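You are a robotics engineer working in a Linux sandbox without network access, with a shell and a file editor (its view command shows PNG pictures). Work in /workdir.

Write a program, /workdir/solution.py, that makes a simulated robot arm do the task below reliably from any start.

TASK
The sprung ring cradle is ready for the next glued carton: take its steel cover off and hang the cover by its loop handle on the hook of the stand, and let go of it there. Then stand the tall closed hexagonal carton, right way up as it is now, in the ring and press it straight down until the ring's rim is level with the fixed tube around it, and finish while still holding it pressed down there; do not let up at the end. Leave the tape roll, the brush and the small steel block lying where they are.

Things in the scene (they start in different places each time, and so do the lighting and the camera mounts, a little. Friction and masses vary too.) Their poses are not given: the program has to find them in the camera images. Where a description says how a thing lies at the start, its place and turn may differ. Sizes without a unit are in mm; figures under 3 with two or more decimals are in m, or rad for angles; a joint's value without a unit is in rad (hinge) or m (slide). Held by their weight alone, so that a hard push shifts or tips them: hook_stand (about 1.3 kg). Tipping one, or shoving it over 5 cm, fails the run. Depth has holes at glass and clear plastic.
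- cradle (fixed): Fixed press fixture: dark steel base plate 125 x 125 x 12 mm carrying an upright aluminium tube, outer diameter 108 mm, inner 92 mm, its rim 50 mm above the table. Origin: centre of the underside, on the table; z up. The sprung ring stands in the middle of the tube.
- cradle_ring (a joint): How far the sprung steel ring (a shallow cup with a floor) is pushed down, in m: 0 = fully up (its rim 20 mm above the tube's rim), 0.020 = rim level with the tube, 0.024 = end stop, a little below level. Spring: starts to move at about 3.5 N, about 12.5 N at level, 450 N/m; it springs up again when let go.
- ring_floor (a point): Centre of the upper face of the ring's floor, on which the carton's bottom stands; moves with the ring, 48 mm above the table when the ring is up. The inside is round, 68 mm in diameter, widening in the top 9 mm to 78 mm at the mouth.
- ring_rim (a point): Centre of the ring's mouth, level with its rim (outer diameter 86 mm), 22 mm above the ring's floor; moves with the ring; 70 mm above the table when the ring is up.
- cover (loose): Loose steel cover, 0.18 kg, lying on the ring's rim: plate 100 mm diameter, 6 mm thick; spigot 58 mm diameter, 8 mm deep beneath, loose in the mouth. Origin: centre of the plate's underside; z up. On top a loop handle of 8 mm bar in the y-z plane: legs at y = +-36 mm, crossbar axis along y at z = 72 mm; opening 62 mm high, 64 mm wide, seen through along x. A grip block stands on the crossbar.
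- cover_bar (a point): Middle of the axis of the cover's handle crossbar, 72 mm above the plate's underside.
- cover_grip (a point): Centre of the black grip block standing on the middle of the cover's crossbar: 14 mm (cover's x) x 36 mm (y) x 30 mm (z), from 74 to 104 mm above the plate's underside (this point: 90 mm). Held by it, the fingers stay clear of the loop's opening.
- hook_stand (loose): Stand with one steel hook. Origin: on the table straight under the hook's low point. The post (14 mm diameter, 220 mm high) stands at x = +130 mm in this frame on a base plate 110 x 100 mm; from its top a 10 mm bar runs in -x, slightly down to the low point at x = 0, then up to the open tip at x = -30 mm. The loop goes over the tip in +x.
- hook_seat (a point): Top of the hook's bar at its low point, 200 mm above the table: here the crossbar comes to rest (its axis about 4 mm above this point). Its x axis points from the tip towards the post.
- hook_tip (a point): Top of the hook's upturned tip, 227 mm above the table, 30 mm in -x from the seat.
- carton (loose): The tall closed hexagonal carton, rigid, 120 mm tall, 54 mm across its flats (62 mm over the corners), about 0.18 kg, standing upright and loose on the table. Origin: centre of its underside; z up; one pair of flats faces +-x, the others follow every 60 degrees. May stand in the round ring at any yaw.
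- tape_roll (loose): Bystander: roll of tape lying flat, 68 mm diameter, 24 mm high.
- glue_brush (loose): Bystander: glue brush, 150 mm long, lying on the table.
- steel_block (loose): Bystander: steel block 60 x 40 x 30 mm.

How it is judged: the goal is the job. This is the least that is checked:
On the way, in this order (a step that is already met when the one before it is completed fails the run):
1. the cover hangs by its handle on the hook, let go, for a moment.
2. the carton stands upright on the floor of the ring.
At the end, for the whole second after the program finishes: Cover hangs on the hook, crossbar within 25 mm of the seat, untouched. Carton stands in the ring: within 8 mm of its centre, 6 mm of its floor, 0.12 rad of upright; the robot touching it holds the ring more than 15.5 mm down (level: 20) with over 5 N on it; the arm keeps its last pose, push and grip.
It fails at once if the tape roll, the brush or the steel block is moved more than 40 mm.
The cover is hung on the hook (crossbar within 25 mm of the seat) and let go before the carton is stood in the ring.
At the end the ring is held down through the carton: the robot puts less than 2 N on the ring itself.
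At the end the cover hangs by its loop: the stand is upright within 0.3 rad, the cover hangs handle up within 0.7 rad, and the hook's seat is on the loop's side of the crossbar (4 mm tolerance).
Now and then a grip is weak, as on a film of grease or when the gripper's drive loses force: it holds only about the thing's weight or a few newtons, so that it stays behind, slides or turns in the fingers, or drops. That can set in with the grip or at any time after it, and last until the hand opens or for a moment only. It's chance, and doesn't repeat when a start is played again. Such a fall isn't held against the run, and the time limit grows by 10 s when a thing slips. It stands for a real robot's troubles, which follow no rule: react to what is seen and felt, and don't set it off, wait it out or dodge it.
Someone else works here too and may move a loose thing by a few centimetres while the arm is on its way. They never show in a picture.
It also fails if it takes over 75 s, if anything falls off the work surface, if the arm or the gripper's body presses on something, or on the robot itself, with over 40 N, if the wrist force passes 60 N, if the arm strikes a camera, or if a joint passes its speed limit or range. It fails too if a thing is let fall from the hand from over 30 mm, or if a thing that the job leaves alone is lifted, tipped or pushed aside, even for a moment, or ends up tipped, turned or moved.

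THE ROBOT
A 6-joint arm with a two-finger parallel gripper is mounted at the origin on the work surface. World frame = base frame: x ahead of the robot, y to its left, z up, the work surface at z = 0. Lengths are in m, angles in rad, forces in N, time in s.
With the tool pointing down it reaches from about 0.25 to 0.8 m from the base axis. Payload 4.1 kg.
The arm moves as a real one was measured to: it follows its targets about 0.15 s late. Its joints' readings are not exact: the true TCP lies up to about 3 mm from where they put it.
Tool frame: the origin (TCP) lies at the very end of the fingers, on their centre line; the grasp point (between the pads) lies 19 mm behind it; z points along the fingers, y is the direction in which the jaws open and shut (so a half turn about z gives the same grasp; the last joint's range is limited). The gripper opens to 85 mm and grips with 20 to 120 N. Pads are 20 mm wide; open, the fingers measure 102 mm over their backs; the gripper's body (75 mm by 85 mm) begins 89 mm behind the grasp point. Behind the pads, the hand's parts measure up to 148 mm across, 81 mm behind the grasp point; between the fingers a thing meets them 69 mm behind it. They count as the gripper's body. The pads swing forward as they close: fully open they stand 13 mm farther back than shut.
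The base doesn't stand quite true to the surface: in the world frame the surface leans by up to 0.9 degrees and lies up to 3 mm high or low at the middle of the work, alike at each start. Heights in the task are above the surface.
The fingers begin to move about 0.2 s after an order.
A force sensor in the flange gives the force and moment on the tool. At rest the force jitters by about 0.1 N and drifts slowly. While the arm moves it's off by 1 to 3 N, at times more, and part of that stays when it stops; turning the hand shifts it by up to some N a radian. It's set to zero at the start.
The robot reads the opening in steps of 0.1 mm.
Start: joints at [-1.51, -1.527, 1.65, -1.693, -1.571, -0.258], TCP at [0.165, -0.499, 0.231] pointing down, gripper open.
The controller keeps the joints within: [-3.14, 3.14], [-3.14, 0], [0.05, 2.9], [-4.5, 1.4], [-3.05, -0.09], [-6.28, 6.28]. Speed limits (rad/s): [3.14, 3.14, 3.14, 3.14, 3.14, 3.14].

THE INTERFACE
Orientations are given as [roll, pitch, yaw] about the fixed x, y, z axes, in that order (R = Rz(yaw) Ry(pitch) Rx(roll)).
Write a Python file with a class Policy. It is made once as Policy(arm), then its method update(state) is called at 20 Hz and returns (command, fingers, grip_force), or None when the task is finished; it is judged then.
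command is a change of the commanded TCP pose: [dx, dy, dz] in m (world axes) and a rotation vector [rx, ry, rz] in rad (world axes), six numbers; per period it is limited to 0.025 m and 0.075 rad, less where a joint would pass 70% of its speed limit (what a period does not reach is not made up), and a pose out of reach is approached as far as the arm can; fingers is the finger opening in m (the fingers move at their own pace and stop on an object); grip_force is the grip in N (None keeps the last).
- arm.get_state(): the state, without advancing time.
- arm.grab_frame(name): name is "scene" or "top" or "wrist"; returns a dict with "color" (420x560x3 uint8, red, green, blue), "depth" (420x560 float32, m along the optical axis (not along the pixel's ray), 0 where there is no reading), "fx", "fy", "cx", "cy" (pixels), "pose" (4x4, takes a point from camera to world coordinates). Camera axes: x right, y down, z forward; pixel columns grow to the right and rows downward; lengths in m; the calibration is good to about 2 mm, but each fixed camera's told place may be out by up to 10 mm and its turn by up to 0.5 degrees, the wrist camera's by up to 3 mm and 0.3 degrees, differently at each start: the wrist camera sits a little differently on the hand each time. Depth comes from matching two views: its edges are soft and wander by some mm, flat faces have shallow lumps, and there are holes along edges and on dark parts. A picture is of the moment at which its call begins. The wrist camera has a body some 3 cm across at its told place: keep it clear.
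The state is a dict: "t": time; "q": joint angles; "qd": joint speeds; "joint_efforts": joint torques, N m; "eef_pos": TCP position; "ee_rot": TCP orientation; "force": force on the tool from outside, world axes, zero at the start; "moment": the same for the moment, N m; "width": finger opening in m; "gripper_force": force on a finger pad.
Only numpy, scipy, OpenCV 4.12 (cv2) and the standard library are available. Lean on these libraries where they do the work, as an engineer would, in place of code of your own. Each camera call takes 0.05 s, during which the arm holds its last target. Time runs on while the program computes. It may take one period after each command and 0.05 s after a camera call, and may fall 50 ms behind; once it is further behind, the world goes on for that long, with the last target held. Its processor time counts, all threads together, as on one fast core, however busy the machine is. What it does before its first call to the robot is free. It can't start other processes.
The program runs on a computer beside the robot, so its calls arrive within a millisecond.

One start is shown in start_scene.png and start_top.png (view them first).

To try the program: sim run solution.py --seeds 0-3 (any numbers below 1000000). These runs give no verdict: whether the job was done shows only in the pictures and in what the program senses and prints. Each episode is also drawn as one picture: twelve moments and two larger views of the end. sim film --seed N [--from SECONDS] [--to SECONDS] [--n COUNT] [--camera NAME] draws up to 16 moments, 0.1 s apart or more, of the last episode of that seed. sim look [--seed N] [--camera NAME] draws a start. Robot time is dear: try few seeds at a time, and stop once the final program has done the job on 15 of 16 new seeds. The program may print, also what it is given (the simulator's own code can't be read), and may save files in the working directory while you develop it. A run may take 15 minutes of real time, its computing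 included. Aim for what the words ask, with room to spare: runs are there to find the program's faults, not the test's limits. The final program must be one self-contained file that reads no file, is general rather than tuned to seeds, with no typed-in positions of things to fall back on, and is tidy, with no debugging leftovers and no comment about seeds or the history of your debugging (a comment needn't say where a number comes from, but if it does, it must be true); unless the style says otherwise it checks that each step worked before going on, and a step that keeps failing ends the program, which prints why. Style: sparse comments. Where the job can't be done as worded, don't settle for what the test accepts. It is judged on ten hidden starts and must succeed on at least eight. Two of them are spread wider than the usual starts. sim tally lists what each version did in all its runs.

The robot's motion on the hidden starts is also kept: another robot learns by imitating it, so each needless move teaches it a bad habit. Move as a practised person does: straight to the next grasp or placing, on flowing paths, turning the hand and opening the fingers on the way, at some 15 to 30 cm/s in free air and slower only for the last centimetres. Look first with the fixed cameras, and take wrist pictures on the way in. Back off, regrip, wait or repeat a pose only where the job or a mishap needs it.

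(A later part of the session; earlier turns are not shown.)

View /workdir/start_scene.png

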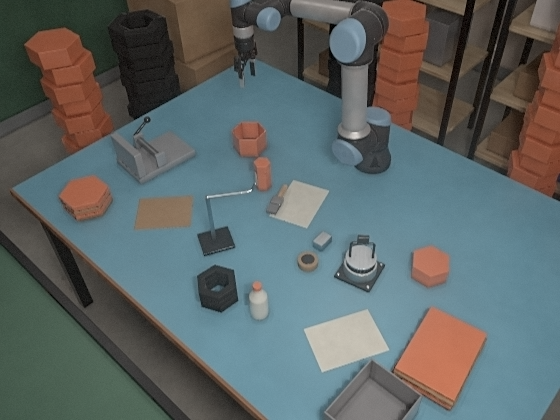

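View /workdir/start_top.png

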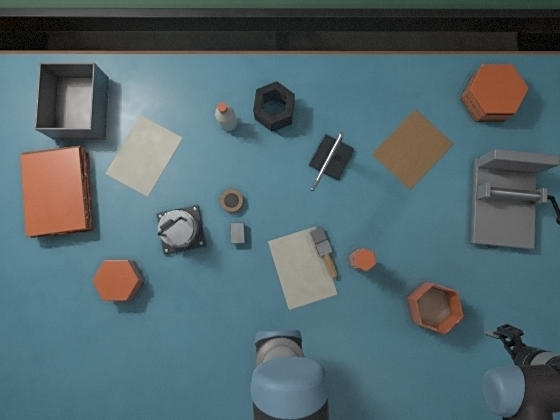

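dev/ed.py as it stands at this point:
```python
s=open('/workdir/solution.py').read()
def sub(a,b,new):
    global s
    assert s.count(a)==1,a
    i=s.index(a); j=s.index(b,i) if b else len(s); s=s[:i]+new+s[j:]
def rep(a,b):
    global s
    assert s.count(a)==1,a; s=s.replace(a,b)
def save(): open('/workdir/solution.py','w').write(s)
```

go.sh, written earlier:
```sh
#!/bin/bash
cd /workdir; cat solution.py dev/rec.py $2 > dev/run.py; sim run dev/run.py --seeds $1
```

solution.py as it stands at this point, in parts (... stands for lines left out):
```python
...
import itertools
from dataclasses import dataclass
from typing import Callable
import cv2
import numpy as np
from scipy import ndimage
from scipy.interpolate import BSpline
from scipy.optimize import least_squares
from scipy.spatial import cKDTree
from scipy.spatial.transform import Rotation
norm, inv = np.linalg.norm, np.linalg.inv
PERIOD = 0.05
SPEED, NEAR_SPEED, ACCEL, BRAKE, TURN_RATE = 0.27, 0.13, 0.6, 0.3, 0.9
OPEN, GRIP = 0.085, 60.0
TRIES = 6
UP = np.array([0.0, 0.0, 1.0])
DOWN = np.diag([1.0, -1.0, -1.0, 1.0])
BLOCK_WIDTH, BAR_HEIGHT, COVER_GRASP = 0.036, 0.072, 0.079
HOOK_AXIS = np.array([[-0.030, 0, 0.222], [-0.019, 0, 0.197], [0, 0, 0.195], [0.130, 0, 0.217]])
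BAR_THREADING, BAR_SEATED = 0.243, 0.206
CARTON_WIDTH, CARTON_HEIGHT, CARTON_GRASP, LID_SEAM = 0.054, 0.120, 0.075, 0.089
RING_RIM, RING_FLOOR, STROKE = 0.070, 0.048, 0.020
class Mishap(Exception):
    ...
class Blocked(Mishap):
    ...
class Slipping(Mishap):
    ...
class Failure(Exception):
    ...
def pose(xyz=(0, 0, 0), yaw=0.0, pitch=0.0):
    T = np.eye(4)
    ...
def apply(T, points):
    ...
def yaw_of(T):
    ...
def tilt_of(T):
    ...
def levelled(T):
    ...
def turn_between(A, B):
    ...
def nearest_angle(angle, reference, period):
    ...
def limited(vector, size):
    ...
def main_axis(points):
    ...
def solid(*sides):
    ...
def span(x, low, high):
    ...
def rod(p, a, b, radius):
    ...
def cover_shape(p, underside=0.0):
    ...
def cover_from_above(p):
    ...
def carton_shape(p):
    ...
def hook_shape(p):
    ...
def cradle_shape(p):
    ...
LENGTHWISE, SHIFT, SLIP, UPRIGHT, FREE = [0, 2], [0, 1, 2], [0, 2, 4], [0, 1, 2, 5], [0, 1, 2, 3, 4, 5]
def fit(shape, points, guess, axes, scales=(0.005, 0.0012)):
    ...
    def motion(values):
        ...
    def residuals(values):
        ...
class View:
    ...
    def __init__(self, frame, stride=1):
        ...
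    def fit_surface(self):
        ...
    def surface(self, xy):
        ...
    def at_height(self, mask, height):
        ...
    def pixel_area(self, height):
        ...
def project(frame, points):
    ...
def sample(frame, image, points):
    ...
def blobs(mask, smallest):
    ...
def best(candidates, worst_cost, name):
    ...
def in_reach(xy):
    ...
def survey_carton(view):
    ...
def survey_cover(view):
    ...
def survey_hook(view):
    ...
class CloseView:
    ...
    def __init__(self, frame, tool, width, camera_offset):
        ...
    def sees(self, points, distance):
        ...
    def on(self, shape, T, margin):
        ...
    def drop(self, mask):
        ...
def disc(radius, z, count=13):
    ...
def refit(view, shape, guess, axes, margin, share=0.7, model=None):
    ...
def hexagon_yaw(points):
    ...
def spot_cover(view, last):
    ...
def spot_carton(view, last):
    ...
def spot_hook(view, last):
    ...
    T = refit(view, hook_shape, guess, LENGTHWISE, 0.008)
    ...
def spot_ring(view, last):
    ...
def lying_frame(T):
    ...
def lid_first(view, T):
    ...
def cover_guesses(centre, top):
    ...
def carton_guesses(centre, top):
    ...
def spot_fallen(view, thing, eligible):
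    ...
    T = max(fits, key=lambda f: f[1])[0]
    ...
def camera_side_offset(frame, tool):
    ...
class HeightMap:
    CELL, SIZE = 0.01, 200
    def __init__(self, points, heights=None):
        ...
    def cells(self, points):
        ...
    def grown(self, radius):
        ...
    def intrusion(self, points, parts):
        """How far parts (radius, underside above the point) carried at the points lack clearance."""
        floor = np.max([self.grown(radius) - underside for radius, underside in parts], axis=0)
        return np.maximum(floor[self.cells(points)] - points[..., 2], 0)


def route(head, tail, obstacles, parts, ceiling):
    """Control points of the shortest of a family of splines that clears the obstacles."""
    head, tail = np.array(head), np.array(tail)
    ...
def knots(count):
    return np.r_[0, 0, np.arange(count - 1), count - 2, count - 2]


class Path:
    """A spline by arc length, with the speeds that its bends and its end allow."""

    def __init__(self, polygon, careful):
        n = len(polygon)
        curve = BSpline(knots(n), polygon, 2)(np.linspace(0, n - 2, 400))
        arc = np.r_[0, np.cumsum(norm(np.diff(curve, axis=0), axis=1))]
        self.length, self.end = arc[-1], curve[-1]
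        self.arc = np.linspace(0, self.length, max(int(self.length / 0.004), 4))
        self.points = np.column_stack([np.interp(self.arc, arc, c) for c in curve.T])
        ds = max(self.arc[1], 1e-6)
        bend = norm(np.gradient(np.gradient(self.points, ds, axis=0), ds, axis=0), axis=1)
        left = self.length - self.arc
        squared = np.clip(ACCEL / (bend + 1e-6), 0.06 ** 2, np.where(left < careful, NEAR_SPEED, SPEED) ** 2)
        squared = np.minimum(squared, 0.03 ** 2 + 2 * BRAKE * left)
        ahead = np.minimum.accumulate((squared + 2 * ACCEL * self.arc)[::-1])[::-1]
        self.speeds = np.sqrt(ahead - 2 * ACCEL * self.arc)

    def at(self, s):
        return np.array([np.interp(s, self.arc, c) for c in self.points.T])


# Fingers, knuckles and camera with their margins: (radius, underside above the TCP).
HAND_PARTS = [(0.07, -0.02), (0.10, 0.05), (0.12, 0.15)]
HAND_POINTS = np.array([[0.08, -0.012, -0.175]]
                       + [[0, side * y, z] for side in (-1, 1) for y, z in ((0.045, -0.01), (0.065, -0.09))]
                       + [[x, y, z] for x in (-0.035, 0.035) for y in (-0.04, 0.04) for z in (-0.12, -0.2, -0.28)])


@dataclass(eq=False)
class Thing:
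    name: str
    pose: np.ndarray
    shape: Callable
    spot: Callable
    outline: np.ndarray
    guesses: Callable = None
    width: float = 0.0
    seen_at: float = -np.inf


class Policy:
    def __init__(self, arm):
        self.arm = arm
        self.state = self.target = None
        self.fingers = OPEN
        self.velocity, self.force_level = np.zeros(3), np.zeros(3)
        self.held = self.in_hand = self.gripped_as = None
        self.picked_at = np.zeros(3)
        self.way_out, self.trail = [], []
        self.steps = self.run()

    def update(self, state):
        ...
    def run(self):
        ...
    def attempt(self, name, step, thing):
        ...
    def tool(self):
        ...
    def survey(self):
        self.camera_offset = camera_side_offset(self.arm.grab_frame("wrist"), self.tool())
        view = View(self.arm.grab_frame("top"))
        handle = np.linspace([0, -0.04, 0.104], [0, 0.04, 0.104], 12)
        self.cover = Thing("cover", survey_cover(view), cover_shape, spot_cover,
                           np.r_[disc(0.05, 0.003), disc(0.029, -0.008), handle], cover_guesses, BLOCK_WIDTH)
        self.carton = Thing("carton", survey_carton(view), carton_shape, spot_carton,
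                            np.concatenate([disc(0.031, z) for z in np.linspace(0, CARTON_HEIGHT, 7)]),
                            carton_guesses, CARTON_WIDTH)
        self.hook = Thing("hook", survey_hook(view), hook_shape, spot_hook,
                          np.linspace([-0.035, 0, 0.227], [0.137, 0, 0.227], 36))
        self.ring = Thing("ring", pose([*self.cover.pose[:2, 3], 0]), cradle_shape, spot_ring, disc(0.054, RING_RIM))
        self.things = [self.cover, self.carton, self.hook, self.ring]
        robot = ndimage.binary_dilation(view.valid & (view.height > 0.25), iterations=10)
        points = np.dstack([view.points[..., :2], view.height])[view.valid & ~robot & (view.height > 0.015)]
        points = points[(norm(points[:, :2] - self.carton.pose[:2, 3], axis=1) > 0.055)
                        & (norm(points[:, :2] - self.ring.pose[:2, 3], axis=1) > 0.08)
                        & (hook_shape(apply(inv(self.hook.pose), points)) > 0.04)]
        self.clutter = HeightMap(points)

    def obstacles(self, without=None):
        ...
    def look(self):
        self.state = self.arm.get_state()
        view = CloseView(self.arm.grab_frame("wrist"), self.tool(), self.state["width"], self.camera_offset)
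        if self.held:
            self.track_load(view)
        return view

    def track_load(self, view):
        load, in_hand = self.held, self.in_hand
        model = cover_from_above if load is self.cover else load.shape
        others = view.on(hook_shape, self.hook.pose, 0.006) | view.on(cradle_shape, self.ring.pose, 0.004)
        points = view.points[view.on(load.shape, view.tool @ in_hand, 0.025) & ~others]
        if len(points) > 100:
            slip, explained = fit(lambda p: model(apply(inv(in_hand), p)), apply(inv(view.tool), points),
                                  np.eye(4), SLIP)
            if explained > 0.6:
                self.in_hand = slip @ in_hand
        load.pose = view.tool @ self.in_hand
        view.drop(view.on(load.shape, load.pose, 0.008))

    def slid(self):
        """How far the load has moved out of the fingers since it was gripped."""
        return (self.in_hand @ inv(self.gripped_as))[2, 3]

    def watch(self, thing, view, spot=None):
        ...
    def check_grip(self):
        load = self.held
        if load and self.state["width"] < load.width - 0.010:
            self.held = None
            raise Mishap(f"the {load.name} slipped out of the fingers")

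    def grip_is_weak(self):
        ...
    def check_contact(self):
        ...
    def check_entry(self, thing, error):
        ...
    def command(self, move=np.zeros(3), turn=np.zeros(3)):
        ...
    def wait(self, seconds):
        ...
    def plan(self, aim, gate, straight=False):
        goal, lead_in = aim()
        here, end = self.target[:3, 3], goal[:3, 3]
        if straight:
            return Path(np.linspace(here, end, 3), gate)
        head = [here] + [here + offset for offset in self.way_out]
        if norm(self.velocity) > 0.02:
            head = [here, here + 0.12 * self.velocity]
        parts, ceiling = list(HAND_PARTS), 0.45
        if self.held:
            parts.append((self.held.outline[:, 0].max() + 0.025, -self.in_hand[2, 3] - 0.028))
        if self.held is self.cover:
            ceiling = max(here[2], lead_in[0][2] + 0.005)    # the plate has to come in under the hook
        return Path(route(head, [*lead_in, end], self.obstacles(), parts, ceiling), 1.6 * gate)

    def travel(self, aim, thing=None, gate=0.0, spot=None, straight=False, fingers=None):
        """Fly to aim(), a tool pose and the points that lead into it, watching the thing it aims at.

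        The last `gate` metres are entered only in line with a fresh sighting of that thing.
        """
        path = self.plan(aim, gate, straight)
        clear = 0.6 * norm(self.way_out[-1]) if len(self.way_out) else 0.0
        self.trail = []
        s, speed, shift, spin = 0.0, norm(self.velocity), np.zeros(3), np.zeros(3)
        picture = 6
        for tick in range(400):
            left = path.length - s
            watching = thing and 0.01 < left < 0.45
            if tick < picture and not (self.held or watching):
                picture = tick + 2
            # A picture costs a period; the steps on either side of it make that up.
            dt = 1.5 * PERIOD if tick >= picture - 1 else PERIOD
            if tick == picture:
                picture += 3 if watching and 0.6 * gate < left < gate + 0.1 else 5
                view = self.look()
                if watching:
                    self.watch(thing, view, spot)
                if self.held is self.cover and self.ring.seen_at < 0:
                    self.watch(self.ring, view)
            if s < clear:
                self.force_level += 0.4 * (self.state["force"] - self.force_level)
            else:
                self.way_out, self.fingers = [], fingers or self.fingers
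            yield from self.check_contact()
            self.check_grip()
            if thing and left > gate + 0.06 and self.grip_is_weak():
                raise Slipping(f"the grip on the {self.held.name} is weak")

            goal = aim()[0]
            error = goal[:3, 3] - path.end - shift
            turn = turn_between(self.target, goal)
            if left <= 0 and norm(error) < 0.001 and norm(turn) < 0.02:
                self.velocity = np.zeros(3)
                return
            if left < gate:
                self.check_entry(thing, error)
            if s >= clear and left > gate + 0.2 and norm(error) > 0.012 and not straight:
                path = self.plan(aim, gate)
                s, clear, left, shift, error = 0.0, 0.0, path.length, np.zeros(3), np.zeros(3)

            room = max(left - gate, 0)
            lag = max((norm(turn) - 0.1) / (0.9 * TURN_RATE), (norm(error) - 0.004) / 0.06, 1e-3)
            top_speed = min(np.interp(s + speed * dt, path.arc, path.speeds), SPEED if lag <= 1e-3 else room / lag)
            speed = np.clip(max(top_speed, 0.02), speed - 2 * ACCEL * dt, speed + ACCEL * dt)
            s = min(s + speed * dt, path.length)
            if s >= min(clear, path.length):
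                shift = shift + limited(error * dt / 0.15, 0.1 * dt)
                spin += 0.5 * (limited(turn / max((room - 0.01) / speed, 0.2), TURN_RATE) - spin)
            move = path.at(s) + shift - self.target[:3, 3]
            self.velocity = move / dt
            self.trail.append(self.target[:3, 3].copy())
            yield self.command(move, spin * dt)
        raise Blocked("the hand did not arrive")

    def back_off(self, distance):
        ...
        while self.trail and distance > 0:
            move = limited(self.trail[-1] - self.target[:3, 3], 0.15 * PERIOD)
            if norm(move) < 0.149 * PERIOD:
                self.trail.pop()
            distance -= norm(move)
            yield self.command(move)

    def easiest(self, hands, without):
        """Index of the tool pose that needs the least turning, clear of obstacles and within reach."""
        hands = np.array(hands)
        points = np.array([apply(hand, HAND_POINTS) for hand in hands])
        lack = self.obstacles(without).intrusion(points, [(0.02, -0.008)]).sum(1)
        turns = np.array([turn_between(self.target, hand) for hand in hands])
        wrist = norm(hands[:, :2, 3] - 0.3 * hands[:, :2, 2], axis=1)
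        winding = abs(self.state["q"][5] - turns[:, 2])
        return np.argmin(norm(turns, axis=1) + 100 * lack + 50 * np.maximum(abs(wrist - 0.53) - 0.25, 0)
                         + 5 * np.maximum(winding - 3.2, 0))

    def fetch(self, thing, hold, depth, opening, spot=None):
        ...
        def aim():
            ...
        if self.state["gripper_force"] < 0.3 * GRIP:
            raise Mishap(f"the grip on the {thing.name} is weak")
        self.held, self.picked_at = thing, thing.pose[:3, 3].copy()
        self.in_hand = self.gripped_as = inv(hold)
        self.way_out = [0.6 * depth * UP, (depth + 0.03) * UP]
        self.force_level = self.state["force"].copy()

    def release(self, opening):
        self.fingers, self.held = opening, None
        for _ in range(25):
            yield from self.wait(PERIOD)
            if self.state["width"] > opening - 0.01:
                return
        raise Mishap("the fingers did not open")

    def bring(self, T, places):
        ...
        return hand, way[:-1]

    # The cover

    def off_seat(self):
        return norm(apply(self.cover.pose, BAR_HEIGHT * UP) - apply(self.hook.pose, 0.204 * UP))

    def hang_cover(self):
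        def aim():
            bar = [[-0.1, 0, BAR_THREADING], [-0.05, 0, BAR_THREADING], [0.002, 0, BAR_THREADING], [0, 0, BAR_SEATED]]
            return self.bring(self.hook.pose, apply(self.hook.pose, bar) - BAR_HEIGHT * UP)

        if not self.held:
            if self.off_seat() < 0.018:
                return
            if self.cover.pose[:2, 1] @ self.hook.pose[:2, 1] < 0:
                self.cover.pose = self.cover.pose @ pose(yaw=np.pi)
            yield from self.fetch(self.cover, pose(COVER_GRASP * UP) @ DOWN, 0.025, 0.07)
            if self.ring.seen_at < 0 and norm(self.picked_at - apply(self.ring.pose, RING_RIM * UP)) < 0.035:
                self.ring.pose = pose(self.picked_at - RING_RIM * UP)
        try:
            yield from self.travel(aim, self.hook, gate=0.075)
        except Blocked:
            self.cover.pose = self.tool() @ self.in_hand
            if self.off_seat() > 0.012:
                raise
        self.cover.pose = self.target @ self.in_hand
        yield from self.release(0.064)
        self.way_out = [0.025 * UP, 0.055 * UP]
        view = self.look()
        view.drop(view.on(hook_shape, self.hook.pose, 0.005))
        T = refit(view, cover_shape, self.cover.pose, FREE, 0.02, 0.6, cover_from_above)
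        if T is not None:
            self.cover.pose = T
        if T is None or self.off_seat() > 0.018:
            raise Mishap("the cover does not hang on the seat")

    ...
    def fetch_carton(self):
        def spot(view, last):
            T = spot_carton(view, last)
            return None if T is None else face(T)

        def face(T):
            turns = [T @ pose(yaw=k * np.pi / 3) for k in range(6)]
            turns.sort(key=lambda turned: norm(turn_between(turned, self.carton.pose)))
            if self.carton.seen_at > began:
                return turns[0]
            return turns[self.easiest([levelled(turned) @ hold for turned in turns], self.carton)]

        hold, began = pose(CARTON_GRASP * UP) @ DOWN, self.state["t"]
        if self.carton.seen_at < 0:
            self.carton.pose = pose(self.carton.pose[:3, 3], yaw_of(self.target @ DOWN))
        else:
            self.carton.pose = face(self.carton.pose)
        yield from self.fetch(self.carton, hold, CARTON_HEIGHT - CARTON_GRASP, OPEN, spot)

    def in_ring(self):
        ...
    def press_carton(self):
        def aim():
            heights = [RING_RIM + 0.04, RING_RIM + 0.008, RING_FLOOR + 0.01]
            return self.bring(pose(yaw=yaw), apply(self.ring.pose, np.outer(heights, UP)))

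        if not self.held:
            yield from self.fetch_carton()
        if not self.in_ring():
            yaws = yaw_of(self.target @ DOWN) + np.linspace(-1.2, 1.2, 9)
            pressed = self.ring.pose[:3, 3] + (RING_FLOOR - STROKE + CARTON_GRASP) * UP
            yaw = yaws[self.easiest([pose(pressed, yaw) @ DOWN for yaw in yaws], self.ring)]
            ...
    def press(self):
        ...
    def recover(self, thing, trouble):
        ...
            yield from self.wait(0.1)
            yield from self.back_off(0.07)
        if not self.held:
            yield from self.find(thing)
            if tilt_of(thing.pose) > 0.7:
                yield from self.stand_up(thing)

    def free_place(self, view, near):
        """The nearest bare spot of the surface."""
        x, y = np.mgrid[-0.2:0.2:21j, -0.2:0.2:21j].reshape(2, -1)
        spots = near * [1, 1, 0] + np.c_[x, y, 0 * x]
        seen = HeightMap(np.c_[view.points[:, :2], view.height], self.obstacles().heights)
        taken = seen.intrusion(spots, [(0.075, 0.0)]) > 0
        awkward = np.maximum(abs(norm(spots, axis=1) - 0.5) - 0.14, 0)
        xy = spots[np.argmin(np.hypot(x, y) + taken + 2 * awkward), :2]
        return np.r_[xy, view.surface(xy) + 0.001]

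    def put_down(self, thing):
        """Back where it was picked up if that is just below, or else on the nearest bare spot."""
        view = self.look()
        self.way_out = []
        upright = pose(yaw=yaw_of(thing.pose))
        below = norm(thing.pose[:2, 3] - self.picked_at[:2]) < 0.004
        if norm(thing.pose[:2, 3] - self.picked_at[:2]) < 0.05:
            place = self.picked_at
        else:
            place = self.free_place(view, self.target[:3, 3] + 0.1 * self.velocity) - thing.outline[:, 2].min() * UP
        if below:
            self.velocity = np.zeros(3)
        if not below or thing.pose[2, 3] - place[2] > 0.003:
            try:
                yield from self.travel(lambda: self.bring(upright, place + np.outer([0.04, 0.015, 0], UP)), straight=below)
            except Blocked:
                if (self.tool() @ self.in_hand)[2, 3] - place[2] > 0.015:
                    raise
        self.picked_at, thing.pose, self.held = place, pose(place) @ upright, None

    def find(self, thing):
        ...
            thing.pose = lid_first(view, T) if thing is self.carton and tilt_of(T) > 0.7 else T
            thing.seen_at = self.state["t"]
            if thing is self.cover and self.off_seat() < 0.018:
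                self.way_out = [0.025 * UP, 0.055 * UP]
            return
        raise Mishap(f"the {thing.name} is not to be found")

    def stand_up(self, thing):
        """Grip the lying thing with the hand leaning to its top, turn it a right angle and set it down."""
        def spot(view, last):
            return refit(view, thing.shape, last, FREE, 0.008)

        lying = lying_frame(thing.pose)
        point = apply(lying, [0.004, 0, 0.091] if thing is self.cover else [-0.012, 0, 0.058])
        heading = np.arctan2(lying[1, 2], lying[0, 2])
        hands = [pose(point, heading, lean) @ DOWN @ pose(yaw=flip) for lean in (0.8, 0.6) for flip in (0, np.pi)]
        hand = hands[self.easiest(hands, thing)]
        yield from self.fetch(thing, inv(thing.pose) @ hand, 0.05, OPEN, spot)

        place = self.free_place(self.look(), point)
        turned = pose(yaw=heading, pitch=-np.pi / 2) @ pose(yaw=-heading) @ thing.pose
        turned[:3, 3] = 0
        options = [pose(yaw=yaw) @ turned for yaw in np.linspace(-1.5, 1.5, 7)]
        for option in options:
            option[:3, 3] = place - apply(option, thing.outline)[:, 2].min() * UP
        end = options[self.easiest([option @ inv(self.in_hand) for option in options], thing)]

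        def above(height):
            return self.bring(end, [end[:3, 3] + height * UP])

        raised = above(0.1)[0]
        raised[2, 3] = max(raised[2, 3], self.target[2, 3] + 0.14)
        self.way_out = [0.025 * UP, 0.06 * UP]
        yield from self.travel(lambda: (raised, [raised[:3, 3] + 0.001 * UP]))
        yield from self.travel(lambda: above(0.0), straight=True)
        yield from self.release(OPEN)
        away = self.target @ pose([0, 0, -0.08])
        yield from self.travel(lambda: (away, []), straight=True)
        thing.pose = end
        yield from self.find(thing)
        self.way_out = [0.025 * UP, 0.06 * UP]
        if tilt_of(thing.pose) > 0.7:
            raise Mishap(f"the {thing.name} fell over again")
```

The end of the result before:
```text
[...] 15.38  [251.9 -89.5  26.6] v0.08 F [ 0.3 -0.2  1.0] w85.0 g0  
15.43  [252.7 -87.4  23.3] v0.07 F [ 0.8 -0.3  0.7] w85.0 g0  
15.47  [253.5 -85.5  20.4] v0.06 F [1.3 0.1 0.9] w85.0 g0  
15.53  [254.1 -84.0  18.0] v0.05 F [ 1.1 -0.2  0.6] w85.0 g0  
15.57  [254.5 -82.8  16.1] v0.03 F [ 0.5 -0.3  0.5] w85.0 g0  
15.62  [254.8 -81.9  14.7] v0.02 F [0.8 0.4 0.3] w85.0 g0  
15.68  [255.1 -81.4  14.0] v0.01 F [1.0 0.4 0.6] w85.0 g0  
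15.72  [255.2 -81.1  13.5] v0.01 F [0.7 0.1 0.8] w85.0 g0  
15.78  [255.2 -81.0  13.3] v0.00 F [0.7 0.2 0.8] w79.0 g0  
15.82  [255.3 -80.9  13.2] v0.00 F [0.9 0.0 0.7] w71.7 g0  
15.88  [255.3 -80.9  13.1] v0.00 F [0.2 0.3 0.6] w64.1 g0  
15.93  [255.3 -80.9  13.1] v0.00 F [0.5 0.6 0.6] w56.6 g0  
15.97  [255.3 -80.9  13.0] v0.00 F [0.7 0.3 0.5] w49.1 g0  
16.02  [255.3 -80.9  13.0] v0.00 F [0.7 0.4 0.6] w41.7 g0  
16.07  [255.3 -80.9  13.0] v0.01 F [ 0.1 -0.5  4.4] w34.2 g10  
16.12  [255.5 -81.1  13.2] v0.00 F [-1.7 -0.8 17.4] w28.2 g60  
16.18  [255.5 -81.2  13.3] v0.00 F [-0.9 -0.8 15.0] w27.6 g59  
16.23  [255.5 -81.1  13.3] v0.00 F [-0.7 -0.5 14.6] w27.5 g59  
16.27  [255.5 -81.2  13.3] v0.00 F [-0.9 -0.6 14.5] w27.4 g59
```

```bash
cd /workdir/dev; python3 - <<'E'
from ed import *
rep('''    width: float = 0.0
    seen_at: float = -np.inf
''','''    seen_at: float = -np.inf


@dataclass
class Grasp:
    hold: np.ndarray    # the tool in the thing's frame
    width: float
    depth: float        # how far the fingers reach over the thing
    opening: float
    tracked: bool = True
''')
rep('cover_guesses, BLOCK_WIDTH)','cover_guesses)')
rep('carton_guesses, CARTON_WIDTH)','carton_guesses)')
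rep('self.held = self.in_hand = self.gripped_as = None','self.held = self.in_hand = self.grasp = None')
rep('''        if self.held:
            self.track_load(view)
''','''        if self.held:
            if self.grasp.tracked:
                self.track_load(view)
            self.held.pose = view.tool @ self.in_hand
            view.drop(view.on(self.held.shape, self.held.pose, 0.008))
''')
rep('''        load.pose = view.tool @ self.in_hand
        view.drop(view.on(load.shape, load.pose, 0.008))
''','')
rep('(self.in_hand @ inv(self.gripped_as))[2, 3]','(self.in_hand @ self.grasp.hold)[2, 3]')
rep('< load.width - 0.010','< self.grasp.width - 0.010')
rep('''            parts.append((self.held.outline[:, 0].max() + 0.025, -self.in_hand[2, 3] - 0.028))
''','''            underside = apply(self.target @ self.in_hand, self.held.outline)[:, 2].min() - here[2]
            parts.append((self.held.outline[:, 0].max() + 0.025, underside - 0.025))
''')
sub('    def easiest(self','    def release(self','''    def easiest(self, hands, obstacles):
        """Index of the tool pose that needs the least turning, clear of obstacles and within reach."""
        hands = np.array(hands)
        turns = np.array([turn_between(self.target, hand) for hand in hands])
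        wrist = norm(hands[:, :2, 3] - 0.3 * hands[:, :2, 2], axis=1)
        winding = abs(self.state["q"][5] - turns[:, 2])
        return np.argmin(norm(turns, axis=1) - 3 * abs(hands[:, 2, 2])
                         + 100 * (obstacles.crowding(hands, 0.02) + 3 * obstacles.crowding(hands, 0.01))
                         + 50 * np.maximum(abs(wrist - 0.53) - 0.25, 0) + 5 * np.maximum(winding - 3.2, 0))

    def fetch(self, thing, grasp, spot=None):
        def aim():
            hand = levelled(thing.pose) @ grasp.hold
            return hand, apply(hand, [[0, 0, -grasp.depth - 0.06], [0, 0, -grasp.depth - 0.005]])

        offset = apply(inv(aim()[0]), self.target[:3, 3])
        in_line = (norm(offset[:2]) < 0.012 and offset[2] > -grasp.depth - 0.06
                   and norm(turn_between(self.target, aim()[0])) < 0.2)
        if in_line:
            self.way_out = []
        yield from self.travel(aim, thing, grasp.depth + 0.008, spot, in_line, grasp.opening)
        self.fingers = 0.0
        yield from self.wait(0.3)
        for _ in range(30):
            before = self.state["width"]
            yield self.command()
            if before - self.state["width"] < 0.0004 and before < grasp.opening - 0.006:
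                break
        if not -0.008 < self.state["width"] - grasp.width < 0.009:
            raise Blocked(f"the fingers closed to {1000 * self.state['width']:.0f} mm, not on the {thing.name}")
        self.picked_at = thing.pose[:3, 3].copy()
        if self.state["gripper_force"] < 0.3 * GRIP:
            raise Mishap(f"the grip on the {thing.name} is weak")
        self.held, self.grasp, self.in_hand = thing, grasp, inv(grasp.hold)
        self.way_out = [0.6 * grasp.depth * UP, (grasp.depth + 0.03) * UP]
        self.force_level = self.state["force"].copy()

''')
rep('''        return np.maximum(floor[self.cells(points)] - points[..., 2], 0)
''','''        return np.maximum(floor[self.cells(points)] - points[..., 2], 0)

    def crowding(self, hands, margin):
        points = np.array([apply(hand, HAND_POINTS) for hand in hands])
        return self.intrusion(points, [(margin, -0.4 * margin)]).sum(1)
''')
i=s.index('# Fingers, knuckles and camera'); 
import ed
i=ed.s.index('# Fingers, knuckles and camera'); j=ed.s.index('@dataclass(eq=False)')
ed.s=ed.s[:i]+ed.s[j:]
rep('''# Paths
''','''# Paths

# Fingers, knuckles and camera with their margins: (radius, underside above the TCP).
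HAND_PARTS = [(0.07, -0.02), (0.10, 0.05), (0.12, 0.15)]
HAND_POINTS = np.array(
    [[0.08, -0.012, -0.175]]
    + [[0, side * y, z] for side in (-1, 1) for y, z in ((0.045, -0.005), (0.047, -0.04), (0.065, -0.09))]
    + [[x, y, z] for x in (-0.035, 0, 0.035) for y in (-0.04, -0.02, 0, 0.02, 0.04) for z in (-0.11, -0.2, -0.28)])

''')
sub('''            if self.cover.pose[:2, 1] @ self.hook''','''        try:
            yield from self.travel(aim, self.hook''','''            yield from self.fetch_cover()
''')
rep('''    def hang_cover(self):
''','''    def fetch_cover(self):
        cover = self.cover
        if cover.pose[:2, 1] @ self.hook.pose[:2, 1] < 0:
            cover.pose = cover.pose @ pose(yaw=np.pi)
        holds = [pose((COVER_GRASP + 0.008 * abs(lean)) * UP, pitch=lean) @ DOWN for lean in (0, -0.4, 0.4, -0.7, 0.7)]
        hold = holds[self.easiest([cover.pose @ hold for hold in holds], self.obstacles(cover))]
        yield from self.fetch(cover, Grasp(hold, BLOCK_WIDTH, depth=0.025, opening=0.07))
        if self.ring.seen_at < 0 and norm(self.picked_at - apply(self.ring.pose, RING_RIM * UP)) < 0.035:
            self.ring.pose = pose(self.picked_at - RING_RIM * UP)

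    def hang_cover(self):
''')
rep('for turned in turns], self.carton)]','for turned in turns], self.obstacles(self.carton))]')
rep('self.fetch(self.carton, hold, CARTON_HEIGHT - CARTON_GRASP, OPEN, spot)','self.fetch(self.carton, Grasp(hold, CARTON_WIDTH, CARTON_HEIGHT - CARTON_GRASP, OPEN), spot)')
rep('for yaw in yaws], self.ring)]','for yaw in yaws], self.obstacles(self.ring))]')
rep('''    def free_place(self, view, near):''','''    def surroundings(self, view, thing):
        """The obstacles around the thing, with the small ones that only the wrist camera makes out."""
        others = ~view.on(thing.shape, thing.pose, 0.012)
        return HeightMap(np.c_[view.points[:, :2], view.height][others], self.obstacles(thing).heights)

    def free_place(self, view, obstacles, near):''')
rep('''        seen = HeightMap(np.c_[view.points[:, :2], view.height], self.obstacles().heights)
        taken = seen.intrusion''','''        taken = obstacles.intrusion''')
rep('''            place = self.free_place(view, self.target[:3, 3] + 0.1 * self.velocity) - thing.outline[:, 2].min() * UP
''','''            place = self.free_place(view, self.surroundings(view, thing), self.target[:3, 3] + 0.1 * self.velocity)
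            place = place - thing.outline[:, 2].min() * UP
''')
sub('    def stand_up(self',None,'''    def lying_grasps(self, thing):
        """Tool poses on the lying thing, how to grip there, and how far to turn it up."""
        lying = lying_frame(thing.pose)
        if thing is self.cover:
            # By the raised rim of the plate, and past the balance: it settles as the fingers open.
            hands = [lying @ pose([0.034, 0, 0.003], pitch=-np.pi / 2) @ pose(yaw=np.pi / 2)]
            sizes, angle = (0.006, 0.02, 0.05), tilt_of(lying) - 0.68
        else:
            hands = [lying @ pose([-0.012, 0, z], pitch=np.pi / 2 - lean) @ DOWN
                     for z in (0.058, 0.075, 0.042) for lean in (0.8, 0.6)]
            sizes, angle = (0.058, 0.05, OPEN), tilt_of(lying)
        hands += [hand @ pose(yaw=np.pi) for hand in hands]
        return hands, sizes, angle

    def stand_up(self, thing):
        def spot(view, last):
            return refit(view, thing.shape, last, FREE, 0.008)

        view = self.look()
        obstacles = self.surroundings(view, thing)
        hands, sizes, angle = self.lying_grasps(thing)
        hand = hands[self.easiest(hands, obstacles)]
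        if obstacles.crowding([hand], 0.01)[0] > 0.02:
            raise Failure(f"there is no room to grip the fallen {thing.name}")
        yield from self.fetch(thing, Grasp(inv(thing.pose) @ hand, *sizes, tracked=False), spot)

        place = self.free_place(view, obstacles, hand[:3, 3])
        heading = np.arctan2(thing.pose[1, 2], thing.pose[0, 2])
        turned = pose(yaw=heading, pitch=-angle) @ pose(yaw=-heading) @ thing.pose
        turned[:3, 3] = 0
        ends = [pose(place - apply(turned, thing.outline)[:, 2].min() * UP, yaw) @ turned
                for yaw in np.linspace(-1.5, 1.5, 7)]
        end = ends[self.easiest([end @ self.grasp.hold for end in ends], obstacles)]
        lowered = end @ self.grasp.hold
        raised = pose((max(self.target[2, 3] - lowered[2, 3], 0) + 0.1) * UP) @ lowered
        try:
            yield from self.travel(lambda: (raised, [raised[:3, 3] + 0.001 * UP]))
            yield from self.travel(lambda: (lowered, []), gate=0.04, straight=True)
        except Blocked:
            if norm(self.state["eef_pos"] - lowered[:3, 3]) > 0.02:
                raise Failure(f"the hand ran into something with the fallen {thing.name}") from None
        yield from self.release(min(self.grasp.opening + 0.01, OPEN))
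        away = self.target @ pose([0, 0, -0.08])
        yield from self.travel(lambda: (away, []), straight=True, fingers=OPEN)
        thing.pose = end
        yield from self.find(thing)
        self.way_out = [0.025 * UP, 0.06 * UP]
        if tilt_of(thing.pose) > 0.7:
            raise Mishap(f"the {thing.name} fell over again")
''')
rep('''            if left < gate:
''','''            if thing and left < gate:
''')
rep('''        yield from self.travel(lambda: (away, []), straight=True, fingers=OPEN)''','''        yield from self.travel(lambda: (away, []), straight=True)''')
save()
E
cd ..; dev/go.sh 22,25,26,27 dev/drop.py
```

```text
seed 22: ran (9.06 s, 0.46 s of it while the program computed)
  peaks (forces smoothed over 0.04 s; joint_speed as a share of its limit): {'wrist_N': 3.14, 'joint_speed': 0.21}
  printed:
    dir /workdir/data/r53646
    4.2 s, hanging the cover: the grip on the cover is weak
    inject cover 4.21
    4.8 s, hanging the cover: the cover slipped out of the fingers
    Stopped at 7.7 s: there is no room to grip the fallen cover
seed 25: stopped at 40.80 s: the force at the wrist passed 60 N (40.8 s, 0.7 s of it while the program computed)
  peaks (forces smoothed over 0.04 s; joint_speed as a share of its limit): {'wrist_N': 60.87, 'joint_speed': 0.56}
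  printed:
    dir /workdir/data/r47151
    inject cover 4.42
    4.7 s, hanging the cover: the grip on the cover is weak
    5.0 s, hanging the cover: the cover slipped out of the fingers
    inject carton 26.89
    27.2 s, pressing the carton: the grip on the carton is weak
    27.5 s, pressing the carton: the carton slipped out of the fingers
    35.0 s, pressing the carton: the hand ran into something
    40.6 s, pressing the carton: the carton jams in the ring
seed 26: ran (45.81 s, 0.56 s of it while the program computed)
  peaks (forces smoothed over 0.04 s; joint_speed as a share of its limit): {'wrist_N': 10.73, 'joint_speed': 0.4}
  printed:
    dir /workdir/data/r18234
    inject cover 6.48
    6.8 s, hanging the cover: the grip on the cover is weak
    7.0 s, hanging the cover: the cover slipped out of the fingers
    inject carton 27.46
    28.1 s, pressing the carton: the carton slipped out of the fingers
seed 27: ran (46.45 s, 0.65 s of it while the program computed)
  peaks (forces smoothed over 0.04 s; joint_speed as a share of its limit): {'wrist_N': 15.03, 'joint_speed': 0.53}; upsets: ['hook_stand was moved 32 mm at 6.0 s']
  printed:
    dir /workdir/data/r61685
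    inject cover 5.33
    5.6 s, hanging the cover: the grip on the cover is weak
    5.9 s, hanging the cover: the cover slipped out of the fingers
    inject carton 28.35
    28.6 s, pressing the carton: the grip on the carton is weak
    28.9 s, pressing the carton: the carton slipped out of the fingers
seed 22 drawn, picture: /workdir/pics/film_53_22.png
seed 25 drawn, picture: /workdir/pics/film_53_25.png
seed 26 drawn, picture: /workdir/pics/film_53_26.png
seed 27 drawn, picture: /workdir/pics/film_53_27.png
4 run
```

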